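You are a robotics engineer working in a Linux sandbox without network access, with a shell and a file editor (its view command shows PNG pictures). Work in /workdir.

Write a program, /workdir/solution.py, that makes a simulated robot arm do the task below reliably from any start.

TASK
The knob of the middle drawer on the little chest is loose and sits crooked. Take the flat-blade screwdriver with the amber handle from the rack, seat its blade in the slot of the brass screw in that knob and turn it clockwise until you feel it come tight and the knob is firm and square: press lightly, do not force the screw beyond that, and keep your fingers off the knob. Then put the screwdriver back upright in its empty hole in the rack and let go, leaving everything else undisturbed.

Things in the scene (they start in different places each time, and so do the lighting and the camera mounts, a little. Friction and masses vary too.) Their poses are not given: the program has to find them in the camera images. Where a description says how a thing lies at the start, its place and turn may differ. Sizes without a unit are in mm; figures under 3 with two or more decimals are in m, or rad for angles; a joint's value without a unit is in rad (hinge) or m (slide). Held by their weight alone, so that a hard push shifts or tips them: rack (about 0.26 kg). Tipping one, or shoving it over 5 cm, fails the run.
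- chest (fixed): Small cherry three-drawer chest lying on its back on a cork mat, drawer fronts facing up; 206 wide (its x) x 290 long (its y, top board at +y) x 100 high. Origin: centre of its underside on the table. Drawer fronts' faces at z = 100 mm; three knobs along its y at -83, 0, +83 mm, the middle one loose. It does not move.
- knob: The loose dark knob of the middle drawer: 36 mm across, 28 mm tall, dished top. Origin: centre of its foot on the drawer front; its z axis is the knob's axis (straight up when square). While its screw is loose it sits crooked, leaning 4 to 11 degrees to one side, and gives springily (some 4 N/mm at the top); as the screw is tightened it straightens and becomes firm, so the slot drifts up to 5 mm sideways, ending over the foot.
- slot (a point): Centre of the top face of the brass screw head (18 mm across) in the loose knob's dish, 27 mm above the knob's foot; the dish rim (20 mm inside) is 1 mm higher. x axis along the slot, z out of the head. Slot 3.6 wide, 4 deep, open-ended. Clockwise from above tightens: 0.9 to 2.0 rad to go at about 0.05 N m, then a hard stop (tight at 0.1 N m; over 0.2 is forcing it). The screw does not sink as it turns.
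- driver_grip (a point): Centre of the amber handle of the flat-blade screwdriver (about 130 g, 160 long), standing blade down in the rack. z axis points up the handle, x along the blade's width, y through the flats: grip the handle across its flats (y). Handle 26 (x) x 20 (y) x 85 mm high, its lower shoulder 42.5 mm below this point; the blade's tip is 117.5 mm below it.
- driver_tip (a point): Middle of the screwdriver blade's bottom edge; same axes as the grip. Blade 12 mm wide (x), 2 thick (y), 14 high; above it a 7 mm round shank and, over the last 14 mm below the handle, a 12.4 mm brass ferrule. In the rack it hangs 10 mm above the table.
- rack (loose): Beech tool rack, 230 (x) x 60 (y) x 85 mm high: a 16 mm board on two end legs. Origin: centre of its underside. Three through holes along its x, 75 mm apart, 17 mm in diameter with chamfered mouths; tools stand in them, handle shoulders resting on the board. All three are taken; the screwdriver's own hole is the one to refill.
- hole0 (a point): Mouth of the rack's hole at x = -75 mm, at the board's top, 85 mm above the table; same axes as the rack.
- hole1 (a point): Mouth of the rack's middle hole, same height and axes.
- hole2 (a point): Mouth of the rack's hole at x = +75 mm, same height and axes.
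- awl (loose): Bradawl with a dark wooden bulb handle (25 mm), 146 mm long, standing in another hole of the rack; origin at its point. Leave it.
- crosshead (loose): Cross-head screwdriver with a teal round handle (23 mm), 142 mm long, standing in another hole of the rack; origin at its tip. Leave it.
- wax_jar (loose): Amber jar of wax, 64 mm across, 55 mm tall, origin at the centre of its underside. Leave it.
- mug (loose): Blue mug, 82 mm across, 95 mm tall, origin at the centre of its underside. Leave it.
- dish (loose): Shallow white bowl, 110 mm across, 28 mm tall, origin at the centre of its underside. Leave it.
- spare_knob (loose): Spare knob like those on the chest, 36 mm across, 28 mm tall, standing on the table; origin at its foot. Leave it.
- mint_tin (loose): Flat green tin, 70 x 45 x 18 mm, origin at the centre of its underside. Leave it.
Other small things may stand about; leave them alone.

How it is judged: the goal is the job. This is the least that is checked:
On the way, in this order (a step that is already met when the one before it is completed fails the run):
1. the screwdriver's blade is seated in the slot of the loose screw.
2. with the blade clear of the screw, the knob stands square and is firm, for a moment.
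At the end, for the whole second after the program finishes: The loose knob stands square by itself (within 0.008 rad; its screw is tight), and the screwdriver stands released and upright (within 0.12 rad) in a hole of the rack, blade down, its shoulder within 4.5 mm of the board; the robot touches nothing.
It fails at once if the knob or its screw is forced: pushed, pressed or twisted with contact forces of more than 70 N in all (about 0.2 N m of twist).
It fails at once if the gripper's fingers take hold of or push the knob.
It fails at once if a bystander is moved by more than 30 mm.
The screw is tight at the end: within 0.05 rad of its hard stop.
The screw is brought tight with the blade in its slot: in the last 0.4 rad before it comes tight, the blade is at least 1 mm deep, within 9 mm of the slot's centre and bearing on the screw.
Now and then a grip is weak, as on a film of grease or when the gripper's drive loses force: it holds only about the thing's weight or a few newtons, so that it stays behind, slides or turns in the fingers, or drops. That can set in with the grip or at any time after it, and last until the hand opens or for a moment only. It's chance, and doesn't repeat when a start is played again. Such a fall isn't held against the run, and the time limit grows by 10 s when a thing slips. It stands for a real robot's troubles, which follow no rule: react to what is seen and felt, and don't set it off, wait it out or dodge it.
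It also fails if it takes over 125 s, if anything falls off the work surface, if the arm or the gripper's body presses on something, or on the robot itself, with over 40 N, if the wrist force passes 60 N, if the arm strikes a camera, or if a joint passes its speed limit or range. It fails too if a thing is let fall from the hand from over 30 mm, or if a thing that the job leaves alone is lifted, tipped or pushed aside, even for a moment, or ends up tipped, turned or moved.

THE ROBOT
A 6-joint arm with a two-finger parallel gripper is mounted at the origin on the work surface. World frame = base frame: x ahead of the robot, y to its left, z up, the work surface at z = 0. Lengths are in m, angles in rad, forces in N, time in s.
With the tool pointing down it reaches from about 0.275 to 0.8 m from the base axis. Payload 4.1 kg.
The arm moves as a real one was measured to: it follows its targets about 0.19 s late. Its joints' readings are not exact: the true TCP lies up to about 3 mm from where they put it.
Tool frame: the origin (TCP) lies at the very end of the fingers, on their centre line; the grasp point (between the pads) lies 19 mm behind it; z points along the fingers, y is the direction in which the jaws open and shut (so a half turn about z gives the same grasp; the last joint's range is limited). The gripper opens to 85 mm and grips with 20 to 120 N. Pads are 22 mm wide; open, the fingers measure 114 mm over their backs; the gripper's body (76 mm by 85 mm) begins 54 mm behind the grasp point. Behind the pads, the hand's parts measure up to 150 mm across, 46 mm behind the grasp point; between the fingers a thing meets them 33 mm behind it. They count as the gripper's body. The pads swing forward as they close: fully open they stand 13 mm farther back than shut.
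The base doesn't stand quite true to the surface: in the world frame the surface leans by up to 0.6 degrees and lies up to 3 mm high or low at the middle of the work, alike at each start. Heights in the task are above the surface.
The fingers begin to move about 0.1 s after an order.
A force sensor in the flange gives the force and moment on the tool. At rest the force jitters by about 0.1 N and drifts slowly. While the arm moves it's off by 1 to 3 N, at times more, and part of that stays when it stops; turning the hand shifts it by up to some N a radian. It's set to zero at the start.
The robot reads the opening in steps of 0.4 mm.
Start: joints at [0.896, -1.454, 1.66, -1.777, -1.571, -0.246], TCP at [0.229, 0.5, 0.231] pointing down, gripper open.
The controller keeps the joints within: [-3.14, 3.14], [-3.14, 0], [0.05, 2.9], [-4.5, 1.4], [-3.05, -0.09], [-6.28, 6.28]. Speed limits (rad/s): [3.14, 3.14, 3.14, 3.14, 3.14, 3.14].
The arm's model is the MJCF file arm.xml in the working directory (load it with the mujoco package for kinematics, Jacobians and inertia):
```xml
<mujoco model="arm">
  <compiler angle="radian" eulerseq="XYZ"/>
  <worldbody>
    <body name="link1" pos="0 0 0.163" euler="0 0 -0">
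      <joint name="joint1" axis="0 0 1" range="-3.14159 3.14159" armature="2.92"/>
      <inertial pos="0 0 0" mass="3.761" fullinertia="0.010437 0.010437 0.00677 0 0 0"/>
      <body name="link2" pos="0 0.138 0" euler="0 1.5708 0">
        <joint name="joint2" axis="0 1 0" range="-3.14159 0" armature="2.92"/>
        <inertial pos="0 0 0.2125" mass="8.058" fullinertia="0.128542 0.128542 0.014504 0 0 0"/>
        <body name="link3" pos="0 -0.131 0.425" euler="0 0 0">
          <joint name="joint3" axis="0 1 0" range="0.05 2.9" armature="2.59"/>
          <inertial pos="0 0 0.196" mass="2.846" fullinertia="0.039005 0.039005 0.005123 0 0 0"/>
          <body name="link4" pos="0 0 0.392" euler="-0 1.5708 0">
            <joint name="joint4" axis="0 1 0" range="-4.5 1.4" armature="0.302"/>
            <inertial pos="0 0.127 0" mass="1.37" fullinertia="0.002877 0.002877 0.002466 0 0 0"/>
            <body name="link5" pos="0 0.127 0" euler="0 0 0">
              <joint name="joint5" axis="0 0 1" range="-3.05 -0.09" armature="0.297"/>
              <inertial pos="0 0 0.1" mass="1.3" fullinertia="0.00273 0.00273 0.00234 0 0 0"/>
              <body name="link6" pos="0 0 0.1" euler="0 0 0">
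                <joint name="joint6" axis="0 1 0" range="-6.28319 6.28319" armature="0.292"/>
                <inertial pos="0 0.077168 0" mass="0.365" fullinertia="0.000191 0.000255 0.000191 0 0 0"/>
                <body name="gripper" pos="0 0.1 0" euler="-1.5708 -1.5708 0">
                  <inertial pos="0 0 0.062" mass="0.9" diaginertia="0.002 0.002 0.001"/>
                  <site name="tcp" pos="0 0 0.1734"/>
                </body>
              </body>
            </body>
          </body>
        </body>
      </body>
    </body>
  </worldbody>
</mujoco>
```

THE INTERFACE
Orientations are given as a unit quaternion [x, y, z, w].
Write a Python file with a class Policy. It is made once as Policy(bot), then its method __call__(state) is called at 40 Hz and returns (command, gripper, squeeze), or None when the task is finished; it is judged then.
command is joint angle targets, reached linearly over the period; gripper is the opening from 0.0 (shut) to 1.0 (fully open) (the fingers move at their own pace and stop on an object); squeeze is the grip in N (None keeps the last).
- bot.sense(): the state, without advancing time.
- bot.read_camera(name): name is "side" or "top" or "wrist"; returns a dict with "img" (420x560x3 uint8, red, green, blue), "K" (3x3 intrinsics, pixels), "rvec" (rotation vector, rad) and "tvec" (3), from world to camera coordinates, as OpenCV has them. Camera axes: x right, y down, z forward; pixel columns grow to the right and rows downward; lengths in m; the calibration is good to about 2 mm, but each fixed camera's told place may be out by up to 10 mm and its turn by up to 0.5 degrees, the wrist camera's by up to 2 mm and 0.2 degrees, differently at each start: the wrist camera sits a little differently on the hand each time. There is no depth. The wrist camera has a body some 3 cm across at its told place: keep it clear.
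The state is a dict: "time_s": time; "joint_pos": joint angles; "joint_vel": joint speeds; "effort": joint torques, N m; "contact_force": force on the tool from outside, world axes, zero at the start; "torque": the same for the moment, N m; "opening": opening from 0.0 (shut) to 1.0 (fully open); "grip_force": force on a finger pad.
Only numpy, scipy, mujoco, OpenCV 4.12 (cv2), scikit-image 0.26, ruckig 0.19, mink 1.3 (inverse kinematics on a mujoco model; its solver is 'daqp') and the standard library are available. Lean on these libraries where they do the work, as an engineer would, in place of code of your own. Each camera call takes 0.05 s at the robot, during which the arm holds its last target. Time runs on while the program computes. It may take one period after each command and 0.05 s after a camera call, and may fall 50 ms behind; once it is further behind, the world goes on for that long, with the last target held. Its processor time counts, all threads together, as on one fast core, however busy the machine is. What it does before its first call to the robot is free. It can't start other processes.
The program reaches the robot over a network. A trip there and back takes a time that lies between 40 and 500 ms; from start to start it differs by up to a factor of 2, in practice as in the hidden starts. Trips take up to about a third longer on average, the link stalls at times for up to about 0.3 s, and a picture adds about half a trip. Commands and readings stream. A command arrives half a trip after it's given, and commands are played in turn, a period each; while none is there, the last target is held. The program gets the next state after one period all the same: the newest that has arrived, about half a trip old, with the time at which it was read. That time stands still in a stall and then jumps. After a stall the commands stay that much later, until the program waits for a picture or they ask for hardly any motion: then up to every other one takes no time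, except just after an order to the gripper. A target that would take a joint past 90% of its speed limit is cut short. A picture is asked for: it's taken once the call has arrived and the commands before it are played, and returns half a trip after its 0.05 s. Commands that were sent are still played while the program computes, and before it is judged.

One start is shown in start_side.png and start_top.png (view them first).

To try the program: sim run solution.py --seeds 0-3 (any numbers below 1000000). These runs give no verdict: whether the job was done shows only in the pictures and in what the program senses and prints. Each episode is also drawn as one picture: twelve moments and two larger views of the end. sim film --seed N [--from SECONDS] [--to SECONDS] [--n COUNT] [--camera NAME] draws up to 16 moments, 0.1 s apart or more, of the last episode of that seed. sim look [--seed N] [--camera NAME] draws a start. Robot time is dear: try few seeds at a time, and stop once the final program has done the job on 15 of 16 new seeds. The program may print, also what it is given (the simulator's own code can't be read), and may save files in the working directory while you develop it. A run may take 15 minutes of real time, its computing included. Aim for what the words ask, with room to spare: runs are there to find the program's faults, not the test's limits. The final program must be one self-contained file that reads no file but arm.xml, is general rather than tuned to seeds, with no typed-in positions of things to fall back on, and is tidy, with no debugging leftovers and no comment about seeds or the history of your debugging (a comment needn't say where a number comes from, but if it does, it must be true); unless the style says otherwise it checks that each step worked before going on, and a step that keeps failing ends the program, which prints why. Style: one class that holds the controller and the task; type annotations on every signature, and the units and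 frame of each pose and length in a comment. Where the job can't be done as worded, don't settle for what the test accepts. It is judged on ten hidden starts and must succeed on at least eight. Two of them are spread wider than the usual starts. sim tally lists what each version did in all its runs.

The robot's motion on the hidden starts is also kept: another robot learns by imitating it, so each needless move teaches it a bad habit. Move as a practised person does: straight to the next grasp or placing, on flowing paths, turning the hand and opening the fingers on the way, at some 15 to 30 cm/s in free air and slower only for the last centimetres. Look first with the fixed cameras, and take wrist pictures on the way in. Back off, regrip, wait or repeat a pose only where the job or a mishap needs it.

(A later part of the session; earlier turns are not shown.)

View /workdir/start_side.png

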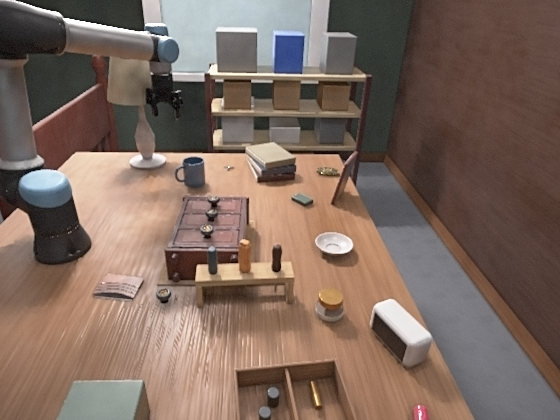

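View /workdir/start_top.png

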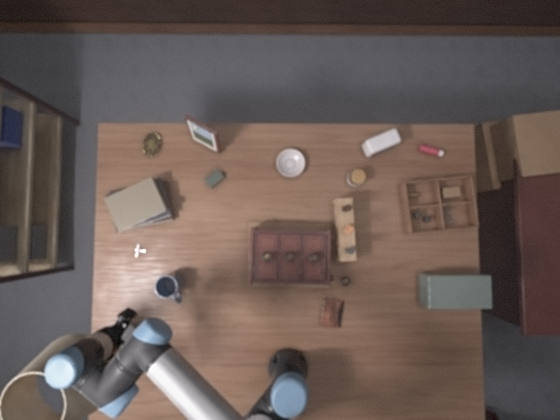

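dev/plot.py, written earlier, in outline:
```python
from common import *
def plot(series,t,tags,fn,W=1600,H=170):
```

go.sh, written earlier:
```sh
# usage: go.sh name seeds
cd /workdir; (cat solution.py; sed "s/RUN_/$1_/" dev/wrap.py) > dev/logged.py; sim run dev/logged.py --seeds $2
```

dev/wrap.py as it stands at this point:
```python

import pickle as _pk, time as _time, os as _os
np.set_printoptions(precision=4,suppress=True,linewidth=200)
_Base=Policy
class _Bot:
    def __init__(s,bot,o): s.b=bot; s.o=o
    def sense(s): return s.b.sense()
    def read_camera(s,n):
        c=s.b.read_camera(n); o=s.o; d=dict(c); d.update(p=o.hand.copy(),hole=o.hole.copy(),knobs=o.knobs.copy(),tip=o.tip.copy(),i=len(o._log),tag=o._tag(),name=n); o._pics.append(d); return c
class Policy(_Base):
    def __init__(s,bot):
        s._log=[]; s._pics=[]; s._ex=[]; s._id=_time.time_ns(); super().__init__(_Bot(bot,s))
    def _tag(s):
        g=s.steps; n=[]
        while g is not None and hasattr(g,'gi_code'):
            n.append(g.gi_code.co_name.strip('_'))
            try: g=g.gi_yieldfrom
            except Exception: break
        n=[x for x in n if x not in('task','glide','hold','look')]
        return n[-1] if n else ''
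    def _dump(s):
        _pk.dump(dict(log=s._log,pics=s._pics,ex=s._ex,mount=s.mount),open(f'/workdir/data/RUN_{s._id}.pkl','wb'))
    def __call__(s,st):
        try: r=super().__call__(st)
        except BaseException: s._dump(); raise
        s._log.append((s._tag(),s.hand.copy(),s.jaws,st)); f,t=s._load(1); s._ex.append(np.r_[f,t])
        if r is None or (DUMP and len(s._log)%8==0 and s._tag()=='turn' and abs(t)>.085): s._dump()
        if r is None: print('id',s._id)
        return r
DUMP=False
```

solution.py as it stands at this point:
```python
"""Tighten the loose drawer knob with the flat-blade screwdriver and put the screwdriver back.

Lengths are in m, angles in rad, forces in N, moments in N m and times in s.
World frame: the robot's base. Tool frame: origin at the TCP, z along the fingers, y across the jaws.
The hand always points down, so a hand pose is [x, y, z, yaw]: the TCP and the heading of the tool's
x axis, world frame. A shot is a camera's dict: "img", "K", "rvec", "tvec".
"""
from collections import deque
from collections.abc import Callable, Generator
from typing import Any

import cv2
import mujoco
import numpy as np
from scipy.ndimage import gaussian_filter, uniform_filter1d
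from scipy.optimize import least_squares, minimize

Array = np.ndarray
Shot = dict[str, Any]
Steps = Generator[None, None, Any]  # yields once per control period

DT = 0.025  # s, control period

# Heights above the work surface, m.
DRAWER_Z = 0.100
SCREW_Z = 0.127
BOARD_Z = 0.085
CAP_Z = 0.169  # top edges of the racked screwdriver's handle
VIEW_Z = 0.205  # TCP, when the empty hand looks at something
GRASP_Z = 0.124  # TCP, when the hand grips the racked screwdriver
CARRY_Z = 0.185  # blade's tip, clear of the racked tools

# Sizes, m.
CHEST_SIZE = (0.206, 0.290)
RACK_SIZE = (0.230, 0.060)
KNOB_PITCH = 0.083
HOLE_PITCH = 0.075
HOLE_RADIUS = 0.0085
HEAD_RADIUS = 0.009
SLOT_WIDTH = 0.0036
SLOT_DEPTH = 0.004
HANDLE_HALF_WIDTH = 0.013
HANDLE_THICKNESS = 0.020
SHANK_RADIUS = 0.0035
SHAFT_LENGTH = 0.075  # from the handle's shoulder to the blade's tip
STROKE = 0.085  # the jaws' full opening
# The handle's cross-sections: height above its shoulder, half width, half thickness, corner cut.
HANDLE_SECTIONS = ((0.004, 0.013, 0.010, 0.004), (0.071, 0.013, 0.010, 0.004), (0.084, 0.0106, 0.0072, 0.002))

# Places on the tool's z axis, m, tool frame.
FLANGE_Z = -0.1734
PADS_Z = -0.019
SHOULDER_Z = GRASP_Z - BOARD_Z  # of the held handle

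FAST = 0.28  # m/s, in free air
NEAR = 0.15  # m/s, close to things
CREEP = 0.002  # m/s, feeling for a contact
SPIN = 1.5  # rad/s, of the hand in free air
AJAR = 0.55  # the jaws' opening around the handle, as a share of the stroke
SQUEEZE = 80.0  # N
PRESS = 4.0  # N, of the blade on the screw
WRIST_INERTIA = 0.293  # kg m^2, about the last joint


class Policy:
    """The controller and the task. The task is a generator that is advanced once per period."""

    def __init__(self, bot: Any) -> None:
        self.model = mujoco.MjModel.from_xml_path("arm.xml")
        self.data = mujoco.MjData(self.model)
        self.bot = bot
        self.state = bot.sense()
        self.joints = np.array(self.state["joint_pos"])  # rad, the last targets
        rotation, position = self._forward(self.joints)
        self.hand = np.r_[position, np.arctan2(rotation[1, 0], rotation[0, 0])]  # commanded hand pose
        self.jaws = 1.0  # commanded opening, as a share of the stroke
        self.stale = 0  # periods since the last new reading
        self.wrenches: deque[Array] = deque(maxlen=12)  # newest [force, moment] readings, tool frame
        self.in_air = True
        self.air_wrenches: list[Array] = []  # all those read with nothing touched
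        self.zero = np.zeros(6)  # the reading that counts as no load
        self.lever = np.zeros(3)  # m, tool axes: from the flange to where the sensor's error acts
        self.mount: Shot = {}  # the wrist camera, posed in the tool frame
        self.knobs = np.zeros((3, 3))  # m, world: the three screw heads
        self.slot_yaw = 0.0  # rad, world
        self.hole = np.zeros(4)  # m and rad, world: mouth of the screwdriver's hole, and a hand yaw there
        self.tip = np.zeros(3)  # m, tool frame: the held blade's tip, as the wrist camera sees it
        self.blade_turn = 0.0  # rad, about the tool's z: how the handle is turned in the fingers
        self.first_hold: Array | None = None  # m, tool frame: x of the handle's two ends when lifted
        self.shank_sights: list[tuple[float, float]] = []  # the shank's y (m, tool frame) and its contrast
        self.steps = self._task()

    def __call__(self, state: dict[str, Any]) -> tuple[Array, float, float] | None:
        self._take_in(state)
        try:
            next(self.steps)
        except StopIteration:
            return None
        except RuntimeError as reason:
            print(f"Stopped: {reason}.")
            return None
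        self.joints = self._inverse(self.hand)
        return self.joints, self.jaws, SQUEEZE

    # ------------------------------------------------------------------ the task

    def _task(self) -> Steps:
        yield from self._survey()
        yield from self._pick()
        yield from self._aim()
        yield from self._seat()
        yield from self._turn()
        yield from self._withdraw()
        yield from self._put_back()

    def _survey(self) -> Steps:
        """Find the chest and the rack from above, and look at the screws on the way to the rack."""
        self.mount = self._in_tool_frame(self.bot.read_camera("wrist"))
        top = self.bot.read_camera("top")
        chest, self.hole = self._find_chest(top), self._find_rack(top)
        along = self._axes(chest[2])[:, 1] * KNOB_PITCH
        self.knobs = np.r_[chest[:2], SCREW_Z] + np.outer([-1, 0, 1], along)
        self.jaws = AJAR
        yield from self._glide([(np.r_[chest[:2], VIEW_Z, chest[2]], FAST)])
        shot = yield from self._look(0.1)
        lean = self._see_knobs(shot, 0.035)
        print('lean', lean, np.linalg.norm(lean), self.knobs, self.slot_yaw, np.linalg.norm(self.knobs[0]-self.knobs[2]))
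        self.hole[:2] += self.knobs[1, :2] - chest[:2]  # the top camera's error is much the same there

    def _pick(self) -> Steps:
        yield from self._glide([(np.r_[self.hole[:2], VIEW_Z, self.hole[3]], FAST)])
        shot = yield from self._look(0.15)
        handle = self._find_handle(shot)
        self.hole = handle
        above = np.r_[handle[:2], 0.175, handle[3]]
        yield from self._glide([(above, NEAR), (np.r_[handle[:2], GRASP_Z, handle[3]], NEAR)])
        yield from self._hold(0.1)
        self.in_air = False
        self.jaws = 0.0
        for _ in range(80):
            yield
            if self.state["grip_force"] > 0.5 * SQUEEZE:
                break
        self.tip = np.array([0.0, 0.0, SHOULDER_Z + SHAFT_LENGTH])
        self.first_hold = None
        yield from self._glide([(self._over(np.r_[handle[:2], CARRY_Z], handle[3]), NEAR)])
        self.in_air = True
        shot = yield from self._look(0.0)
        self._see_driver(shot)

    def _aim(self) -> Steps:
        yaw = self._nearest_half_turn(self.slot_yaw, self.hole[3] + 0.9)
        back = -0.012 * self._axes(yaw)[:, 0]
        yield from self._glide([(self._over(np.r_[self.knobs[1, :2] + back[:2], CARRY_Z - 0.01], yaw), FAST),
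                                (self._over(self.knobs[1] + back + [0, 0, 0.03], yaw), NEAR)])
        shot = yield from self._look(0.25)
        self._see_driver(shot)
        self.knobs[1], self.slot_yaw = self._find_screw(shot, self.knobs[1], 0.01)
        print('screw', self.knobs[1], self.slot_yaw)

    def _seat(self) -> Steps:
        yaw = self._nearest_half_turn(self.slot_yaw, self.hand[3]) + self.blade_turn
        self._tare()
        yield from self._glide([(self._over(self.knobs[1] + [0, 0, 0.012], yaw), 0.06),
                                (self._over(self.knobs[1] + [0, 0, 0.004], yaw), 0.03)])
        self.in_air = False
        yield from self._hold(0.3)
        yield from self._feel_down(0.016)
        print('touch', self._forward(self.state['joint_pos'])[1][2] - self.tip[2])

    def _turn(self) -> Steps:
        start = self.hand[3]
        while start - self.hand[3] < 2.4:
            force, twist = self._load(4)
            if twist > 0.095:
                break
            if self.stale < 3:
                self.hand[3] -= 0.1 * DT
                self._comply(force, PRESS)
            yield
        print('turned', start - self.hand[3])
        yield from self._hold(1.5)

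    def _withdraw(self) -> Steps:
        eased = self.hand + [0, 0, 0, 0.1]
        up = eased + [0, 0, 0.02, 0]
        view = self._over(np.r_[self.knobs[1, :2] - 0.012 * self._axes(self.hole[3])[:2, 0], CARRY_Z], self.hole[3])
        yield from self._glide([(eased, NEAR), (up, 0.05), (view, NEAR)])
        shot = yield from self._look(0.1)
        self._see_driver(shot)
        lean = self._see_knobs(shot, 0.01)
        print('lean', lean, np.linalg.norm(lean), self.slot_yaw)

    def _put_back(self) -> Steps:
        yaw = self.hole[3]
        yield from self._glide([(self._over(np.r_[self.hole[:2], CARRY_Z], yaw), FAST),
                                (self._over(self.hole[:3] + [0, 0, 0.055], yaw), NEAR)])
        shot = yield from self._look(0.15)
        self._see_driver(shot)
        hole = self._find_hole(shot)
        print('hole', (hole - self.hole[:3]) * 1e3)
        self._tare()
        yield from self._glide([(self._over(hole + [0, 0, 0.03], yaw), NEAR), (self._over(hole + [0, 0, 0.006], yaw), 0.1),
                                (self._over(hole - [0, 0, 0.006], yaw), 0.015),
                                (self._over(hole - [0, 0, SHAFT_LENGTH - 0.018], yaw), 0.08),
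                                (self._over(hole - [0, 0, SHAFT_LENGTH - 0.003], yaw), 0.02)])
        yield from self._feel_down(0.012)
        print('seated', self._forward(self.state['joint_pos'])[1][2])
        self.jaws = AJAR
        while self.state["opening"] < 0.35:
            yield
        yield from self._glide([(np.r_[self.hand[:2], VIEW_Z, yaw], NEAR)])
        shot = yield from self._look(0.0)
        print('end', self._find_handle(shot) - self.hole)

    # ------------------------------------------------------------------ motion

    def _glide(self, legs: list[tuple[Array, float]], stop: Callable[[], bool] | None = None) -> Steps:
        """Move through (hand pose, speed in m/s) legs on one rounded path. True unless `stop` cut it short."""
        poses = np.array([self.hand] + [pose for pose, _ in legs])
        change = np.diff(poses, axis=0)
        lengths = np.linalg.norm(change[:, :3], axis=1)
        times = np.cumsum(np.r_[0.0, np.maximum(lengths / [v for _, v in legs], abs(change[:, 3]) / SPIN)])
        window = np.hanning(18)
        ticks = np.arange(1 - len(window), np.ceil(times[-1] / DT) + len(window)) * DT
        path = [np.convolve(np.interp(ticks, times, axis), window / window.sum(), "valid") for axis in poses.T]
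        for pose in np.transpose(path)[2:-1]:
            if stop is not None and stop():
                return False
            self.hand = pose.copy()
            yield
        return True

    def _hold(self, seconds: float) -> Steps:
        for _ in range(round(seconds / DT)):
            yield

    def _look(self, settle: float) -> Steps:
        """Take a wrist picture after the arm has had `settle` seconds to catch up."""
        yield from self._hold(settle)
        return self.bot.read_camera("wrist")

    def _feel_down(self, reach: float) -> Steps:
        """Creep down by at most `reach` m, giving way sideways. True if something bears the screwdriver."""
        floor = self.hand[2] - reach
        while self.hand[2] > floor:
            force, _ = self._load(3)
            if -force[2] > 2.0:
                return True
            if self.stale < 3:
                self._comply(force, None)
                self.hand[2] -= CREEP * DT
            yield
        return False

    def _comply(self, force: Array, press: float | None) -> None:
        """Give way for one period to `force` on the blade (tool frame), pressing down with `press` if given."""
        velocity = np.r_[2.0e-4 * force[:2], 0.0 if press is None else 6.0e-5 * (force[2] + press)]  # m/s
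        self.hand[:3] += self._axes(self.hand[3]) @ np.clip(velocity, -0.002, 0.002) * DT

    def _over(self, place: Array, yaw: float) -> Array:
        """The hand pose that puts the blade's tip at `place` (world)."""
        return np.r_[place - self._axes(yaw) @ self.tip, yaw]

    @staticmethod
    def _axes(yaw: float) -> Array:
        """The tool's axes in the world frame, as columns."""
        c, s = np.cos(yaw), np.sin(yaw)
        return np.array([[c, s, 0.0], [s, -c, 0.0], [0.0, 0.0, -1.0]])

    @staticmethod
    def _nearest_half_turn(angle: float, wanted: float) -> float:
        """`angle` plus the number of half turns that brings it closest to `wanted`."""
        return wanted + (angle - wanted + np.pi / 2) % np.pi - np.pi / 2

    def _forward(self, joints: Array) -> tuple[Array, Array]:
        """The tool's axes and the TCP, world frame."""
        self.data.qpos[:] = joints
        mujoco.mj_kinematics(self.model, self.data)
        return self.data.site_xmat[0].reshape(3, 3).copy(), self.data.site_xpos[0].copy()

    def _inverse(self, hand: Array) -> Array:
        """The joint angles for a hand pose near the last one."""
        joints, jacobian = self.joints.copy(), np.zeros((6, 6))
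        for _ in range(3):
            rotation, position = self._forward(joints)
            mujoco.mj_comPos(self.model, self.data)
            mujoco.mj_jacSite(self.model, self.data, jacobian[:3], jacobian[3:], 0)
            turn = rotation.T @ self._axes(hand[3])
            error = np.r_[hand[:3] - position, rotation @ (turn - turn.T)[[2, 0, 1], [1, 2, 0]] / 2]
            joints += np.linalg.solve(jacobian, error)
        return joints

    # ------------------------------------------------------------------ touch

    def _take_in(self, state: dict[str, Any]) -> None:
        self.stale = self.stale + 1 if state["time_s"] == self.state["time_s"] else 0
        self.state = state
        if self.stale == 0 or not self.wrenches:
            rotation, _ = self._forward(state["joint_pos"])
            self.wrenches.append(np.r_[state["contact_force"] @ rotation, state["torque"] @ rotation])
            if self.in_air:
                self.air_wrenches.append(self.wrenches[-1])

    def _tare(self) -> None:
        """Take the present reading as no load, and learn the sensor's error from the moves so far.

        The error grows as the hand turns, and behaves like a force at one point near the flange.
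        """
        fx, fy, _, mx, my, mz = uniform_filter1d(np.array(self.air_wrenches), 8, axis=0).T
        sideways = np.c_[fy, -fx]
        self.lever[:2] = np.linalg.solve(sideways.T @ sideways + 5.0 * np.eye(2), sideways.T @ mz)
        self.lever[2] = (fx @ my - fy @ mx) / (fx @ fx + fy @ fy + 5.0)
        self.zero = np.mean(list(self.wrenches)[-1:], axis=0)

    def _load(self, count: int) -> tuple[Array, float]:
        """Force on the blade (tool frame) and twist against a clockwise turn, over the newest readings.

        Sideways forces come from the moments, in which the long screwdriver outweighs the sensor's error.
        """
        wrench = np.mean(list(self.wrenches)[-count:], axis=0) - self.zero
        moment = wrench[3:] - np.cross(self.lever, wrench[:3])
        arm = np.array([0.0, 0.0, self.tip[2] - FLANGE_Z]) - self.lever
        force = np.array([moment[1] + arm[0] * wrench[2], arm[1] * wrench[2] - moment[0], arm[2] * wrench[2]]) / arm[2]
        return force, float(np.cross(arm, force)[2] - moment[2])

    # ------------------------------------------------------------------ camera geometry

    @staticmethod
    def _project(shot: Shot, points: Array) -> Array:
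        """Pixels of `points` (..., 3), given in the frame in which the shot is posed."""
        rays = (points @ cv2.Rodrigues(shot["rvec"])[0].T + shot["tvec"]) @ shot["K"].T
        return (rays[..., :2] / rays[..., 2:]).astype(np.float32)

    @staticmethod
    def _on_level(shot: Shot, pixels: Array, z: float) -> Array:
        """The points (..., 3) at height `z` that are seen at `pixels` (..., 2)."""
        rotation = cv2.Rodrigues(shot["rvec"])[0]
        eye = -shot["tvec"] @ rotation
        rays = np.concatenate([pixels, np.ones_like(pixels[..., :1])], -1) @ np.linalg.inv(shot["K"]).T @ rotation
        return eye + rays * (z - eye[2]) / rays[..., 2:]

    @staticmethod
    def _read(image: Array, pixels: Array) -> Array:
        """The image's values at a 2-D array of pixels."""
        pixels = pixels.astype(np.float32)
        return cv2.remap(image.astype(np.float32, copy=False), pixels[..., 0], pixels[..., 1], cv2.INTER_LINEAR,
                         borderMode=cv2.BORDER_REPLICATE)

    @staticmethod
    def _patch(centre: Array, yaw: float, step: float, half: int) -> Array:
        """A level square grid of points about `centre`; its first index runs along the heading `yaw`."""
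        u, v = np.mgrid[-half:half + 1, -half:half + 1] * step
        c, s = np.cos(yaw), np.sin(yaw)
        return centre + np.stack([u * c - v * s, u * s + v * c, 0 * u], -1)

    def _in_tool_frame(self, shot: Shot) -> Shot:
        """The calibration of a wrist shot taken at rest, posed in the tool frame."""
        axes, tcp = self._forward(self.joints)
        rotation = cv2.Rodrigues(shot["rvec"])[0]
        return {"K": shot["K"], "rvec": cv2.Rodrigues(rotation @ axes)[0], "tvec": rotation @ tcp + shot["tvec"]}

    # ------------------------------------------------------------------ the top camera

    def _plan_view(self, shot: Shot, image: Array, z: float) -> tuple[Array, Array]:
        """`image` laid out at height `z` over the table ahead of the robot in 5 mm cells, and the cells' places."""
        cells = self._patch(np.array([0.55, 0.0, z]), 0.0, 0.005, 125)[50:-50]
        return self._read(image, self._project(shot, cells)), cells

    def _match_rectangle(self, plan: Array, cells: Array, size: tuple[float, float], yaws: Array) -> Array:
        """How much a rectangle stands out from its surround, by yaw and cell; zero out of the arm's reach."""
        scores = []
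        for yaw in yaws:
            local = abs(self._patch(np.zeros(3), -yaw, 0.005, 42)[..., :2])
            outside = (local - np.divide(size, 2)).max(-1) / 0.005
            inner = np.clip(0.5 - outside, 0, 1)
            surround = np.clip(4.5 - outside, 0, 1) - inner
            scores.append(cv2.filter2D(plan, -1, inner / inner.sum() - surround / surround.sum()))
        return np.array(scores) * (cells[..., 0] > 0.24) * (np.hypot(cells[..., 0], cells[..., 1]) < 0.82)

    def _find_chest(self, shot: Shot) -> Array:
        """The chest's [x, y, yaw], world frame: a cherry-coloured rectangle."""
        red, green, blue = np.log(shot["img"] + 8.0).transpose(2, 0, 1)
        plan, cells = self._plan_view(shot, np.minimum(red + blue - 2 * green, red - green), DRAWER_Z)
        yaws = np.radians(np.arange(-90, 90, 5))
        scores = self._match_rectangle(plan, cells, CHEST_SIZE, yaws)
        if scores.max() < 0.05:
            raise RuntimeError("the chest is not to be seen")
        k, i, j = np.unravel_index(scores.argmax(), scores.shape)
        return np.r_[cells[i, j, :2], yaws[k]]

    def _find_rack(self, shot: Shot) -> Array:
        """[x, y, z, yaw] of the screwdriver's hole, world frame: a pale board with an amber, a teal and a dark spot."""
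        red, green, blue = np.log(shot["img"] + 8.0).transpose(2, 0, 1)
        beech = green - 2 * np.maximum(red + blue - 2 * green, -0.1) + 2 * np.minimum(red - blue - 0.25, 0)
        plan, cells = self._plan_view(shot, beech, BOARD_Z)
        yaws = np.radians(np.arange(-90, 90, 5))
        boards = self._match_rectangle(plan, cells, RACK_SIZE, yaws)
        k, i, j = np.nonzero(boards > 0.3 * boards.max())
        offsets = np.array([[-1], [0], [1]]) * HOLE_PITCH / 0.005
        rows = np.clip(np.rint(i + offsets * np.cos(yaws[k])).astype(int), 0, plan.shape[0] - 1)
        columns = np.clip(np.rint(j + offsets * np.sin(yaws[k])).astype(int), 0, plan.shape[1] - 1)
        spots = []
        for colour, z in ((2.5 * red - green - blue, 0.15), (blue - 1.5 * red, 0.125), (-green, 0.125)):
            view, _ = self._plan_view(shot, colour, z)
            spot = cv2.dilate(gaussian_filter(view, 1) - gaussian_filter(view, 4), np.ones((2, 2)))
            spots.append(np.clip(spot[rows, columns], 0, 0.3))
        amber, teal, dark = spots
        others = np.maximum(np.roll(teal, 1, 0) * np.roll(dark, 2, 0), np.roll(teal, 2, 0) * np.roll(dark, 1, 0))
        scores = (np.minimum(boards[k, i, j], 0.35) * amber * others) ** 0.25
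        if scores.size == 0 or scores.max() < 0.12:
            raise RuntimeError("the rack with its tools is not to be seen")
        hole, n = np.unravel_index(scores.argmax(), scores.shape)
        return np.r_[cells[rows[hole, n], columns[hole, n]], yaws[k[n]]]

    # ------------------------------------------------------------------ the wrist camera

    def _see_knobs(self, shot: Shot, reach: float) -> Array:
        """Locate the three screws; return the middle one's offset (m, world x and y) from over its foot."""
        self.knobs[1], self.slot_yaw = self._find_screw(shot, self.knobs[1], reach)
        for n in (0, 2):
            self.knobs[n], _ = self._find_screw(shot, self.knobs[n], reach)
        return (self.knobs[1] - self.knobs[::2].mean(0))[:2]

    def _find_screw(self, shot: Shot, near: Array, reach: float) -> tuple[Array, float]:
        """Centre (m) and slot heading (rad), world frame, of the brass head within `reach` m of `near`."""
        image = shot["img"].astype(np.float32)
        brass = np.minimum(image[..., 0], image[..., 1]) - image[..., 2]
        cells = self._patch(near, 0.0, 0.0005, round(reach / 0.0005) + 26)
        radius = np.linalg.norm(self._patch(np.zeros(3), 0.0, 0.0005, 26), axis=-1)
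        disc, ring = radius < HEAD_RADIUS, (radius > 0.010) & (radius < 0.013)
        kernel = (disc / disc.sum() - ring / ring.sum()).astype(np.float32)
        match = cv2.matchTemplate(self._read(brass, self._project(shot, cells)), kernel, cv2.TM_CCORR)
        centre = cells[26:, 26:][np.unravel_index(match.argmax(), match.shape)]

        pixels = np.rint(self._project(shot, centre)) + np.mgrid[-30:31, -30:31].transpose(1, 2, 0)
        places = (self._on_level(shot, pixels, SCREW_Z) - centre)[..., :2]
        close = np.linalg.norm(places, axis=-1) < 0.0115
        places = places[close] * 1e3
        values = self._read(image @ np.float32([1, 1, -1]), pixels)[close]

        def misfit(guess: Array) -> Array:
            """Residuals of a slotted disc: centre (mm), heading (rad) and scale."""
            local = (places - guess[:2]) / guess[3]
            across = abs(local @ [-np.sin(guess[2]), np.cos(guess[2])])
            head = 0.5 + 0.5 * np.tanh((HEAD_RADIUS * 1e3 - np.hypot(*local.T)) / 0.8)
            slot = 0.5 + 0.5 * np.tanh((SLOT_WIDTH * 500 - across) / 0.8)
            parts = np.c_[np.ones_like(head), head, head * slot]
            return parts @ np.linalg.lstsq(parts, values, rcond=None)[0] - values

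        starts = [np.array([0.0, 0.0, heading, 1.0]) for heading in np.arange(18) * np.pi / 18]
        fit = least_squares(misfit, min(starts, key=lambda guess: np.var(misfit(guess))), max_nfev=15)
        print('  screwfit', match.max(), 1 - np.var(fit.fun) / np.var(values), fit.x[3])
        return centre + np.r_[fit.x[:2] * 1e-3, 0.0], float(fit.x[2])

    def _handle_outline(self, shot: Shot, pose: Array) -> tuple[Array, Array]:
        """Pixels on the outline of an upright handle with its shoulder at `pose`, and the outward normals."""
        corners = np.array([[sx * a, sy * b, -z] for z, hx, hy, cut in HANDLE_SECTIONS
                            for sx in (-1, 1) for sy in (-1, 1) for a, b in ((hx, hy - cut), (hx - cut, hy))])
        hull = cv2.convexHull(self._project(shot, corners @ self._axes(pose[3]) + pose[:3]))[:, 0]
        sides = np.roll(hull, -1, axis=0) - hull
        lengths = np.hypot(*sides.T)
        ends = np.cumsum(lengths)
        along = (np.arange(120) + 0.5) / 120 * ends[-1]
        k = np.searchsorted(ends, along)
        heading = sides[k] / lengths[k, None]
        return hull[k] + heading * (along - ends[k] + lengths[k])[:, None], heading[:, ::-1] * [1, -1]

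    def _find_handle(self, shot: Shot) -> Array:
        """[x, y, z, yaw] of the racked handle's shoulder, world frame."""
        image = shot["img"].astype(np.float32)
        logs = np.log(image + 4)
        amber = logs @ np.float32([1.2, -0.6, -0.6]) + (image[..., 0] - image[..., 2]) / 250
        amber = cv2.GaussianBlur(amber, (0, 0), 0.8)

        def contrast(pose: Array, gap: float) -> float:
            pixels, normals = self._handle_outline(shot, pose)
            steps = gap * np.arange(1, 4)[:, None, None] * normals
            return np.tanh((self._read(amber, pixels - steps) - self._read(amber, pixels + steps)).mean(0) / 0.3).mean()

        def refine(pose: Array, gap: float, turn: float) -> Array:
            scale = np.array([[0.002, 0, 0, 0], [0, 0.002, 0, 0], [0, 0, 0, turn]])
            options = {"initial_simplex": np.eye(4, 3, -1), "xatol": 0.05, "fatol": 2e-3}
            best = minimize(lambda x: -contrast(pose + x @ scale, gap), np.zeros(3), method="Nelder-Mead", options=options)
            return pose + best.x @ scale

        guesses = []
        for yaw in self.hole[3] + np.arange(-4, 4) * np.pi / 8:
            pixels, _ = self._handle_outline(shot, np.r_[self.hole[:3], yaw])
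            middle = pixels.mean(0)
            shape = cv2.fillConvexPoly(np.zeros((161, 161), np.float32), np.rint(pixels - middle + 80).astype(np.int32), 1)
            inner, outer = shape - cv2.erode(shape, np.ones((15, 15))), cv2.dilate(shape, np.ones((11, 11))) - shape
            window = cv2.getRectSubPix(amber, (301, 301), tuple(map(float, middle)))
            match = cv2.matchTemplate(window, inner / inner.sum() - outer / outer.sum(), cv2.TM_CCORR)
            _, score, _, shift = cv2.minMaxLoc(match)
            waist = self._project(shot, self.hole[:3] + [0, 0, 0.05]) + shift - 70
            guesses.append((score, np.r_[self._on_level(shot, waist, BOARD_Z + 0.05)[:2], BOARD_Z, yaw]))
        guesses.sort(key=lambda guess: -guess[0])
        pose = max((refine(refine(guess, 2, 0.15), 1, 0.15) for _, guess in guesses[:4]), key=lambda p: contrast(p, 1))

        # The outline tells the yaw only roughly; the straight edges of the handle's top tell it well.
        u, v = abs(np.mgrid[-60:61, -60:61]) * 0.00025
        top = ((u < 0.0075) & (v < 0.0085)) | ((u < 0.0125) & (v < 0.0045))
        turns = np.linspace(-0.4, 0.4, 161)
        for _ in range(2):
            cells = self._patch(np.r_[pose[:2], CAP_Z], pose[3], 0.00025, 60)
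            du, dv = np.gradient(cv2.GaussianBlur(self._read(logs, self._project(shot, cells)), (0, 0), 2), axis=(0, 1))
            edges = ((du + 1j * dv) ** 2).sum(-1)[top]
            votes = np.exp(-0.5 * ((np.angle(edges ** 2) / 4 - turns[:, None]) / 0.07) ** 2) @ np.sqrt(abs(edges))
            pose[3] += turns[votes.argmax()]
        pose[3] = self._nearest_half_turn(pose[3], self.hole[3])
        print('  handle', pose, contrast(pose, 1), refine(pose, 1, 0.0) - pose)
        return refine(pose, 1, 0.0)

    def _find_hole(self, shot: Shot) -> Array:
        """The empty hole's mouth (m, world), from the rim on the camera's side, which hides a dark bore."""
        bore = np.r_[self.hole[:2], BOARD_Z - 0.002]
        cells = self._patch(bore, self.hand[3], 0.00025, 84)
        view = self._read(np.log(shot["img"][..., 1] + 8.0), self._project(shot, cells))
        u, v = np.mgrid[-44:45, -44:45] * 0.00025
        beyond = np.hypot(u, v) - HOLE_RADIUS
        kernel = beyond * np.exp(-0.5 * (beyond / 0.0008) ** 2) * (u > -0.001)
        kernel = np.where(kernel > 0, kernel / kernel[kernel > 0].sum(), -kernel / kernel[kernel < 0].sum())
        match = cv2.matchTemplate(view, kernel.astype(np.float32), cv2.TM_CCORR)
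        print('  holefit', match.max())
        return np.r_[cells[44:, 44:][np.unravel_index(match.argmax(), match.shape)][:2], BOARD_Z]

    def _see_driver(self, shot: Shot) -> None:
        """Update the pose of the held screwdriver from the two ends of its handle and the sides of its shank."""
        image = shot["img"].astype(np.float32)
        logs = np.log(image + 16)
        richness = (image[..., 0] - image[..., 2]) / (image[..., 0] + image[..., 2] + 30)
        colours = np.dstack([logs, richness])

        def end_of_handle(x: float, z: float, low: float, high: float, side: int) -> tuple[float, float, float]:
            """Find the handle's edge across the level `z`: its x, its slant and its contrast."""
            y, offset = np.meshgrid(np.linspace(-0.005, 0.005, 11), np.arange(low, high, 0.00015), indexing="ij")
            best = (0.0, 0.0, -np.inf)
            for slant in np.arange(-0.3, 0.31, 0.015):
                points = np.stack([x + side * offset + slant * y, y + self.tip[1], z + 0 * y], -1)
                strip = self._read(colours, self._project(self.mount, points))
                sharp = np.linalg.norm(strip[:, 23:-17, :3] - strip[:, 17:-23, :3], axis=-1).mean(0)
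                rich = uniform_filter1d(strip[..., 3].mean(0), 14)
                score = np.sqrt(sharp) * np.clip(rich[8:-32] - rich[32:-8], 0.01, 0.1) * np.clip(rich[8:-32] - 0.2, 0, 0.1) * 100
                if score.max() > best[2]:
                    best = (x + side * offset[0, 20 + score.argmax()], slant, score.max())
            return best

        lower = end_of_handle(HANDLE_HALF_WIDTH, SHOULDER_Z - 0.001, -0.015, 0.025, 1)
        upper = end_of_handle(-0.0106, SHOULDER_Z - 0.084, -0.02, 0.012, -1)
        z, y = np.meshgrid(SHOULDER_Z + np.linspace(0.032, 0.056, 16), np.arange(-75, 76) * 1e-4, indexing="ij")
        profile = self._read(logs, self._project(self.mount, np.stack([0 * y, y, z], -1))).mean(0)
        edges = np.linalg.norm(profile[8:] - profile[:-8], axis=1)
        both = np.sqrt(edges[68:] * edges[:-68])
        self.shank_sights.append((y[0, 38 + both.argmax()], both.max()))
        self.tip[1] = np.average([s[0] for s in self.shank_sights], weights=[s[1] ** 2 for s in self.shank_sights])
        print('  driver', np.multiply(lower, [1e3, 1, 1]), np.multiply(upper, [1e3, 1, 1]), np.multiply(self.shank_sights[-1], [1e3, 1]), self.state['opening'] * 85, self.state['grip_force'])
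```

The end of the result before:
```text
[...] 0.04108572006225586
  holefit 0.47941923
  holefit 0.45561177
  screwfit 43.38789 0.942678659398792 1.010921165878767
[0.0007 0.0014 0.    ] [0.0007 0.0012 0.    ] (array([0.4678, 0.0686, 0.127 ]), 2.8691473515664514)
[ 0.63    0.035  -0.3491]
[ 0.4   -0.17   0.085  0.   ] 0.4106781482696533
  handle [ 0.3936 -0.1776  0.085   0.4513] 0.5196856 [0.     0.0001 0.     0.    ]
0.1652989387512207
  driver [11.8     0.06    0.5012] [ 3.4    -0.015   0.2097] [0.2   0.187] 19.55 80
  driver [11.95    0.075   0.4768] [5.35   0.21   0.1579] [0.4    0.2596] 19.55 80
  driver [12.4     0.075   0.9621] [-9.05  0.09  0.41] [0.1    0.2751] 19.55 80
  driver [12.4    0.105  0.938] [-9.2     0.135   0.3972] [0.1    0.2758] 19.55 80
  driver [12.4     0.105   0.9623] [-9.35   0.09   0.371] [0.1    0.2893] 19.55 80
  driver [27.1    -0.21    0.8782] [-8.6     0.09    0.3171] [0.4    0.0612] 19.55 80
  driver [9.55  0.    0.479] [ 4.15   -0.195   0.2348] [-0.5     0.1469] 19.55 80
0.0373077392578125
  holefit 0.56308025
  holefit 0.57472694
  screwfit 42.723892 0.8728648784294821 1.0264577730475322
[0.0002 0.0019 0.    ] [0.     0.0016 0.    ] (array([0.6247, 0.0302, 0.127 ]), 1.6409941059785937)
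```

```bash
cd /workdir; python - <<'E'
s=open('solution.py').read()
s=s.replace("        self._tare()\n","        yield from self._tare()\n").replace("def _tare(self) -> None:","def _tare(self) -> Steps:")
s=s.replace("        self.zero = np.mean(list(self.wrenches)[-1:], axis=0)","        self.wrenches.clear()\n        while len(self.wrenches) < 6:\n            yield\n        self.zero = np.mean(self.wrenches, axis=0)")
open('solution.py','w').write(s)
s=open('dev/wrap.py').read()
s=s.replace("f,t=s._load(1);","f,t=s._load(1) if s.wrenches else (np.zeros(3),0);")
open('dev/wrap.py','w').write(s)
E
sh dev/go.sh r1 2-3
cat > dev/pl.py <<'E'
from plot import *
import sys
O=[]
for f in sorted(glob.glob(f'../data/{sys.argv[1]}*')):
    D=load(f); X=np.array(D['ex']); t=np.arange(len(X))/40; k=np.nonzero(np.isin(D['tag'],sys.argv[2].split(',')))[0]; s=slice(k[0],k[-1]+int(sys.argv[3]))
    m=D['m']
    O.append(plot([('fxy',X[s,:2]),('fz',-X[s,2]),('twist,e6',np.clip(np.c_[X[s,3],D['effort'][s,5]],-.05,.3)),('xyz',(m[s,:3]-m[k[len(k)//2],:3]).clip(-.006,.006)*1e3)],t[s],D['tag'][s],'',H=int(sys.argv[4]) if len(sys.argv)>4 else 170))
cv2.imwrite('../m.png',np.vstack(O))
E
cd dev; python pl.py r1 feel_down,turn 1
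```

View /workdir/m.png

```text
seed 2: ran (49.89 s, 0.27 s of it while the program computed)
  peaks (forces smoothed over 0.04 s; joint_speed as a share of its limit): {'wrist_N': 14.15, 'joint_speed': 0.42}
  printed:
      screwfit 65.08115 0.9215866666478669 1.0527232313089956
      screwfit 60.970966 0.9235817745638412 1.0427704082213292
      screwfit 63.892998 0.9409252711565357 1.0119837543813321
    lean [0.0028 0.0016] 0.0032396682468115584 [[0.515  0.2929 0.127 ]
     [0.4941 0.2139 0.127 ]
     [0.4676 0.1317 0.127 ]] 1.935571813421254 0.16809725223169691
      handle [ 0.4314 -0.1877  0.085  -0.1868] 0.40702865 [-0.0004 -0.0007  0.      0.    ]
      driver [11.35    0.03    0.5624] [-9.8     0.      0.4929] [-0.1     0.1931] 18.994613583138175 77.88025259971619
      driver [11.8    -0.015   0.5272] [-9.8     0.      0.5043] [0.     0.0868] 18.994613583138175 77.88738369941711
      screwfit 51.070213 0.9531244854804969 1.0315361056982562
    screw [0.4977 0.2123 0.127 ] 1.9571469335540106
    touch 0.125509080105165
    turned 1.6674999999999691
      driver [11.65   -0.03    0.5152] [ 5.95   -0.225   0.1864] [-0.1     0.2354] 18.994613583138175 78.34269046783447
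      screwfit 55.608906 0.9433167061254851 1.0333595047831798
      screwfit 56.331173 0.9141784990036328 1.0250923122309876
      screwfit 54.480354 0.947071419138148 1.0087465829058355
    lean [ 0.0001 -0.0001] 0.00013555411357505157 0.6031155865648086
      driver [11.5     0.015   0.5141] [-9.5     0.045   0.4116] [-0.3     0.2409] 18.994613583138175 78.44134211540222
      holefit 0.5888577
    hole [1.0484 2.855  0.    ]
    seated 0.1242361872051995
      handle [ 0.4324 -0.1868  0.085  -0.1883] 0.5298568 [-0.      0.0001  0.      0.    ]
    end [ 0.0013  0.0016  0.     -0.0015]
    id 1799220418592981360
seed 3: ran (53.93 s, 0.39 s of it while the program computed)
  peaks (forces smoothed over 0.04 s; joint_speed as a share of its limit): {'wrist_N': 7.64, 'joint_speed': 0.47}
  printed:
      screwfit 57.647194 0.9250244652730144 1.0291185494221022
      screwfit 53.473335 0.9453000611860343 1.029936375077093
      screwfit 48.315826 0.9473843527378762 1.005546817745785
    lean [0.0029 0.0038] 0.004748483573139065 [[ 0.5486  0.1264  0.127 ]
     [ 0.5565  0.0461  0.127 ]
     [ 0.5586 -0.0417  0.127 ]] 2.8569295087964397 0.16848734361619377
      handle [ 0.5426 -0.2697  0.085   0.0254] 0.52471477 [-0.0001  0.0002  0.      0.    ]
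      driver [11.5    -0.015   0.6686] [-4.85    0.3     0.1509] [-0.2     0.6095] 18.994613583138175 78.56621503829956
      driver [11.5     0.015   0.5766] [ 4.9    -0.015   0.1465] [0.1    0.2679] 18.994613583138175 78.4021246433258
      screwfit 55.322487 0.9432473800547033 1.0129396512490427
    screw [0.5569 0.0466 0.127 ] 2.8574640168639713
    touch 0.12452459219135081
    turned 2.189999999999958
      driver [11.65   -0.03    0.5438] [4.15   0.24   0.2026] [0.1    0.2897] 18.994613583138175 78.4603500366211
      screwfit 44.220078 0.943849200939165 1.0087898811933365
      screwfit 45.54208 0.9505758213706081 1.0191143986935078
      screwfit 43.243286 0.9623040706626244 0.9975993962788241
    lean [-0.  0.] 1.5119010636675787e-05 0.9618725466661067
      driver [11.5    -0.015   0.6754] [-8.45    0.3     0.1603] [-0.2     0.4542] 18.994613583138175 78.46442341804504
      holefit 0.5352424
    hole [0.7053 1.7685 0.    ]
    seated 0.1243116165069266
      handle [ 0.5433 -0.2683  0.085   0.02  ] 0.6601231 [ 0. -0.  0.  0.]
    end [ 0.0008  0.0013  0.     -0.0054]
    id 1799220418438699836
seed 2 drawn, picture: /workdir/pics/film_12_2.png
seed 3 drawn, picture: /workdir/pics/film_12_3.png
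2 run
```

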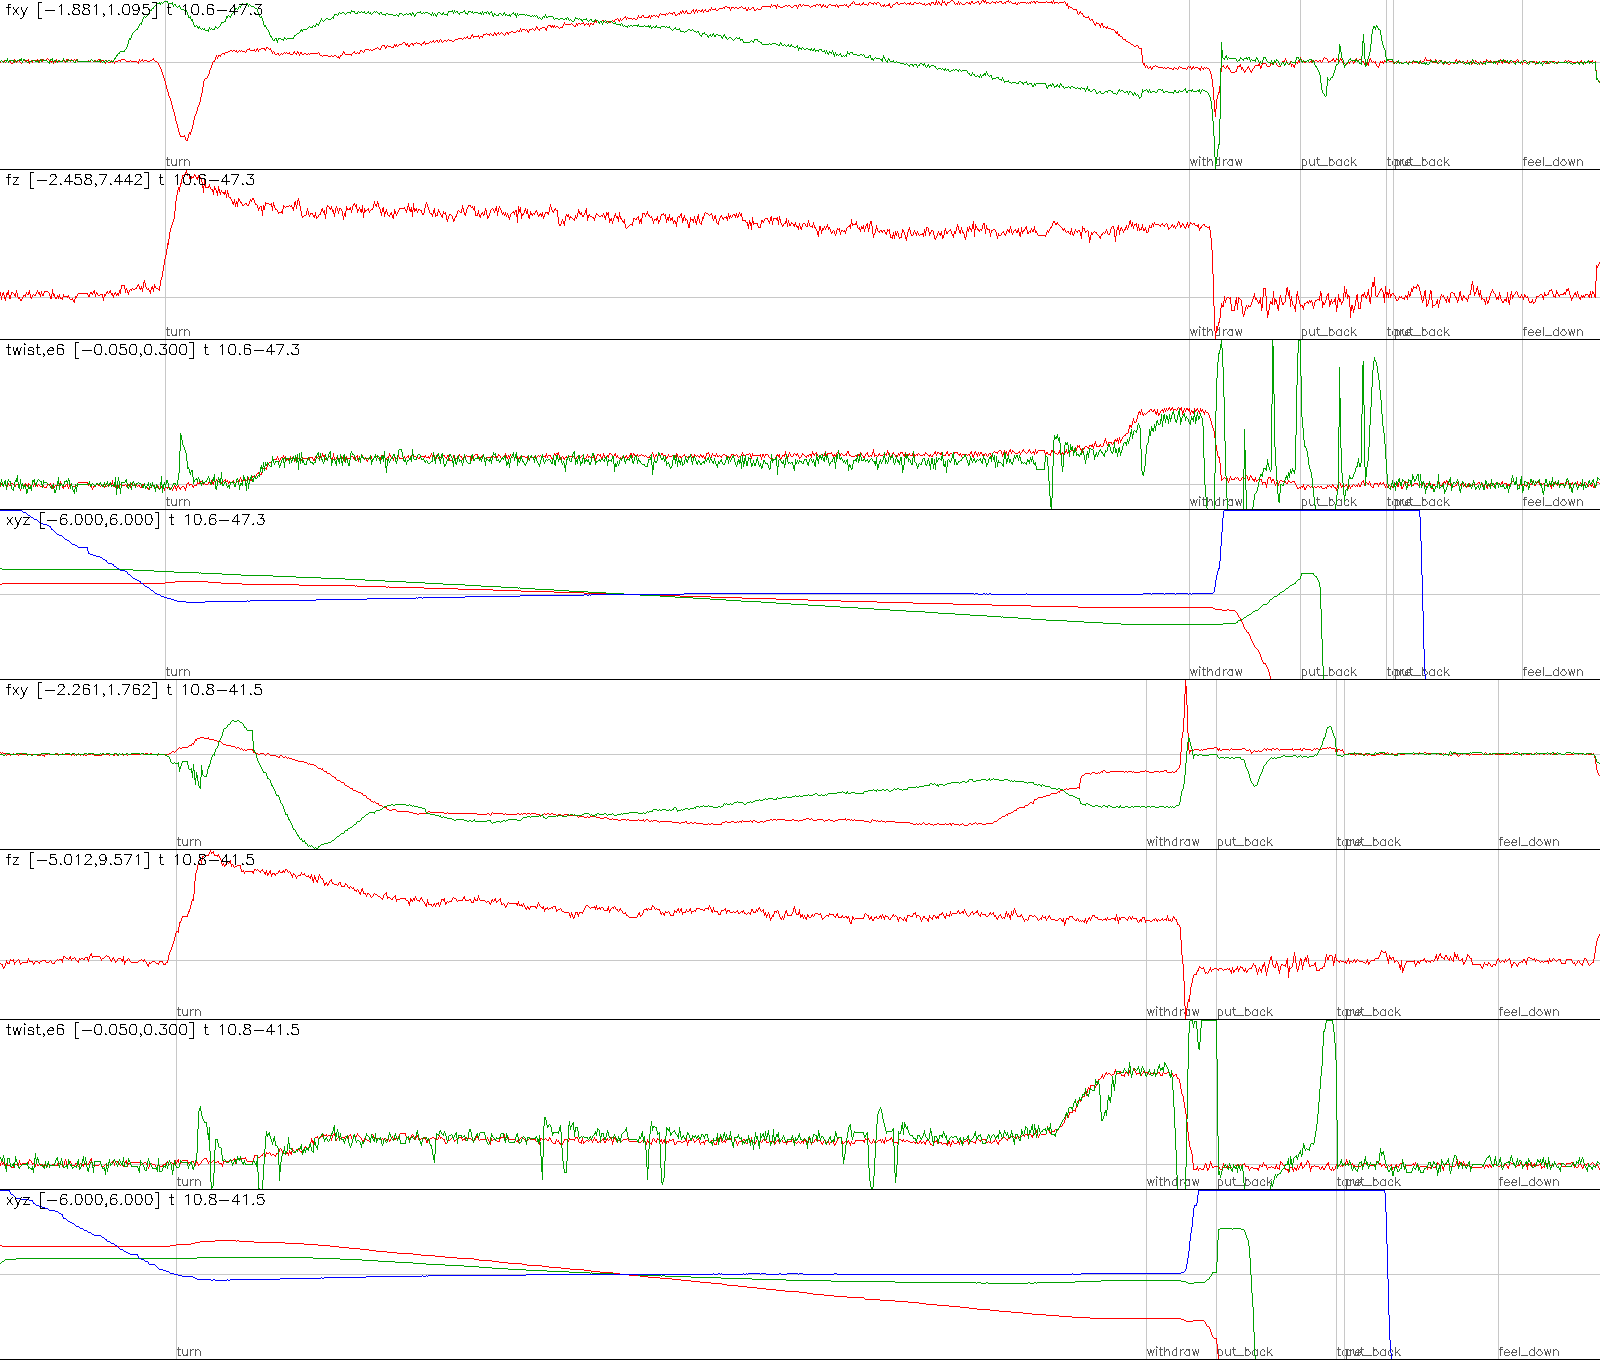

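```bash
cd /workdir/dev; cat > a10.py <<'E'
from plot import *
import sys
O=[]
for f in sorted(glob.glob(f'../data/{sys.argv[1]}*')):
    D=load(f); P=[p for p in D['pics'] if p['name']=='wrist'][2:]
    O.append(np.hstack([cv2.resize(p['img'][130:420,230:370,::-1],None,fx=2,fy=2,interpolation=cv2.INTER_CUBIC) for p in P[:6]]))
    X=np.array(D['ex']); k=(D['tag']=='turn')&(X[:,3]>.085)&(np.arange(len(X))>np.nonzero(D['tag']=='turn')[0][-1]-100); print(np.polyfit(-D['m'][k,3],X[k,3],1), D['effort'][D['tag']=='turn',5][-20:].mean())
    tg=D['tag']; i=np.r_[0,np.nonzero(tg[1:]!=tg[:-1])[0]+1]; print([(str(tg[j]),round(D['time_s'][j],1)) for j in i])
cv2.imwrite('../m.png',np.vstack(O))
E
python a10.py r1
```

View /workdir/m.png

```text
[ 0.7981 -1.8211] 0.13973318493629522
[('survey', np.float64(0.0)), ('pick', np.float64(3.4)), ('aim', np.float64(9.0)), ('tare', np.float64(11.3)), ('seat', np.float64(11.8)), ('feel_down', np.float64(13.1)), ('turn', np.float64(17.0)), ('withdraw', np.float64(40.4)), ('put_back', np.float64(43.0)), ('tare', np.float64(45.4)), ('put_back', np.float64(45.9)), ('feel_down', np.float64(48.8)), ('put_back', np.float64(50.6)), ('', np.float64(52.0))]
[1.259  0.5561] 0.19434824756708388
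[('survey', np.float64(0.0)), ('pick', np.float64(3.0)), ('aim', np.float64(9.4)), ('tare', np.float64(12.3)), ('seat', np.float64(13.0)), ('feel_down', np.float64(14.2)), ('turn', np.float64(17.7)), ('withdraw', np.float64(36.3)), ('put_back', np.float64(37.6)), ('tare', np.float64(40.6)), ('put_back', np.float64(41.3)), ('feel_down', np.float64(44.3)), ('put_back', np.float64(46.2)), ('', np.float64(47.7))]
```

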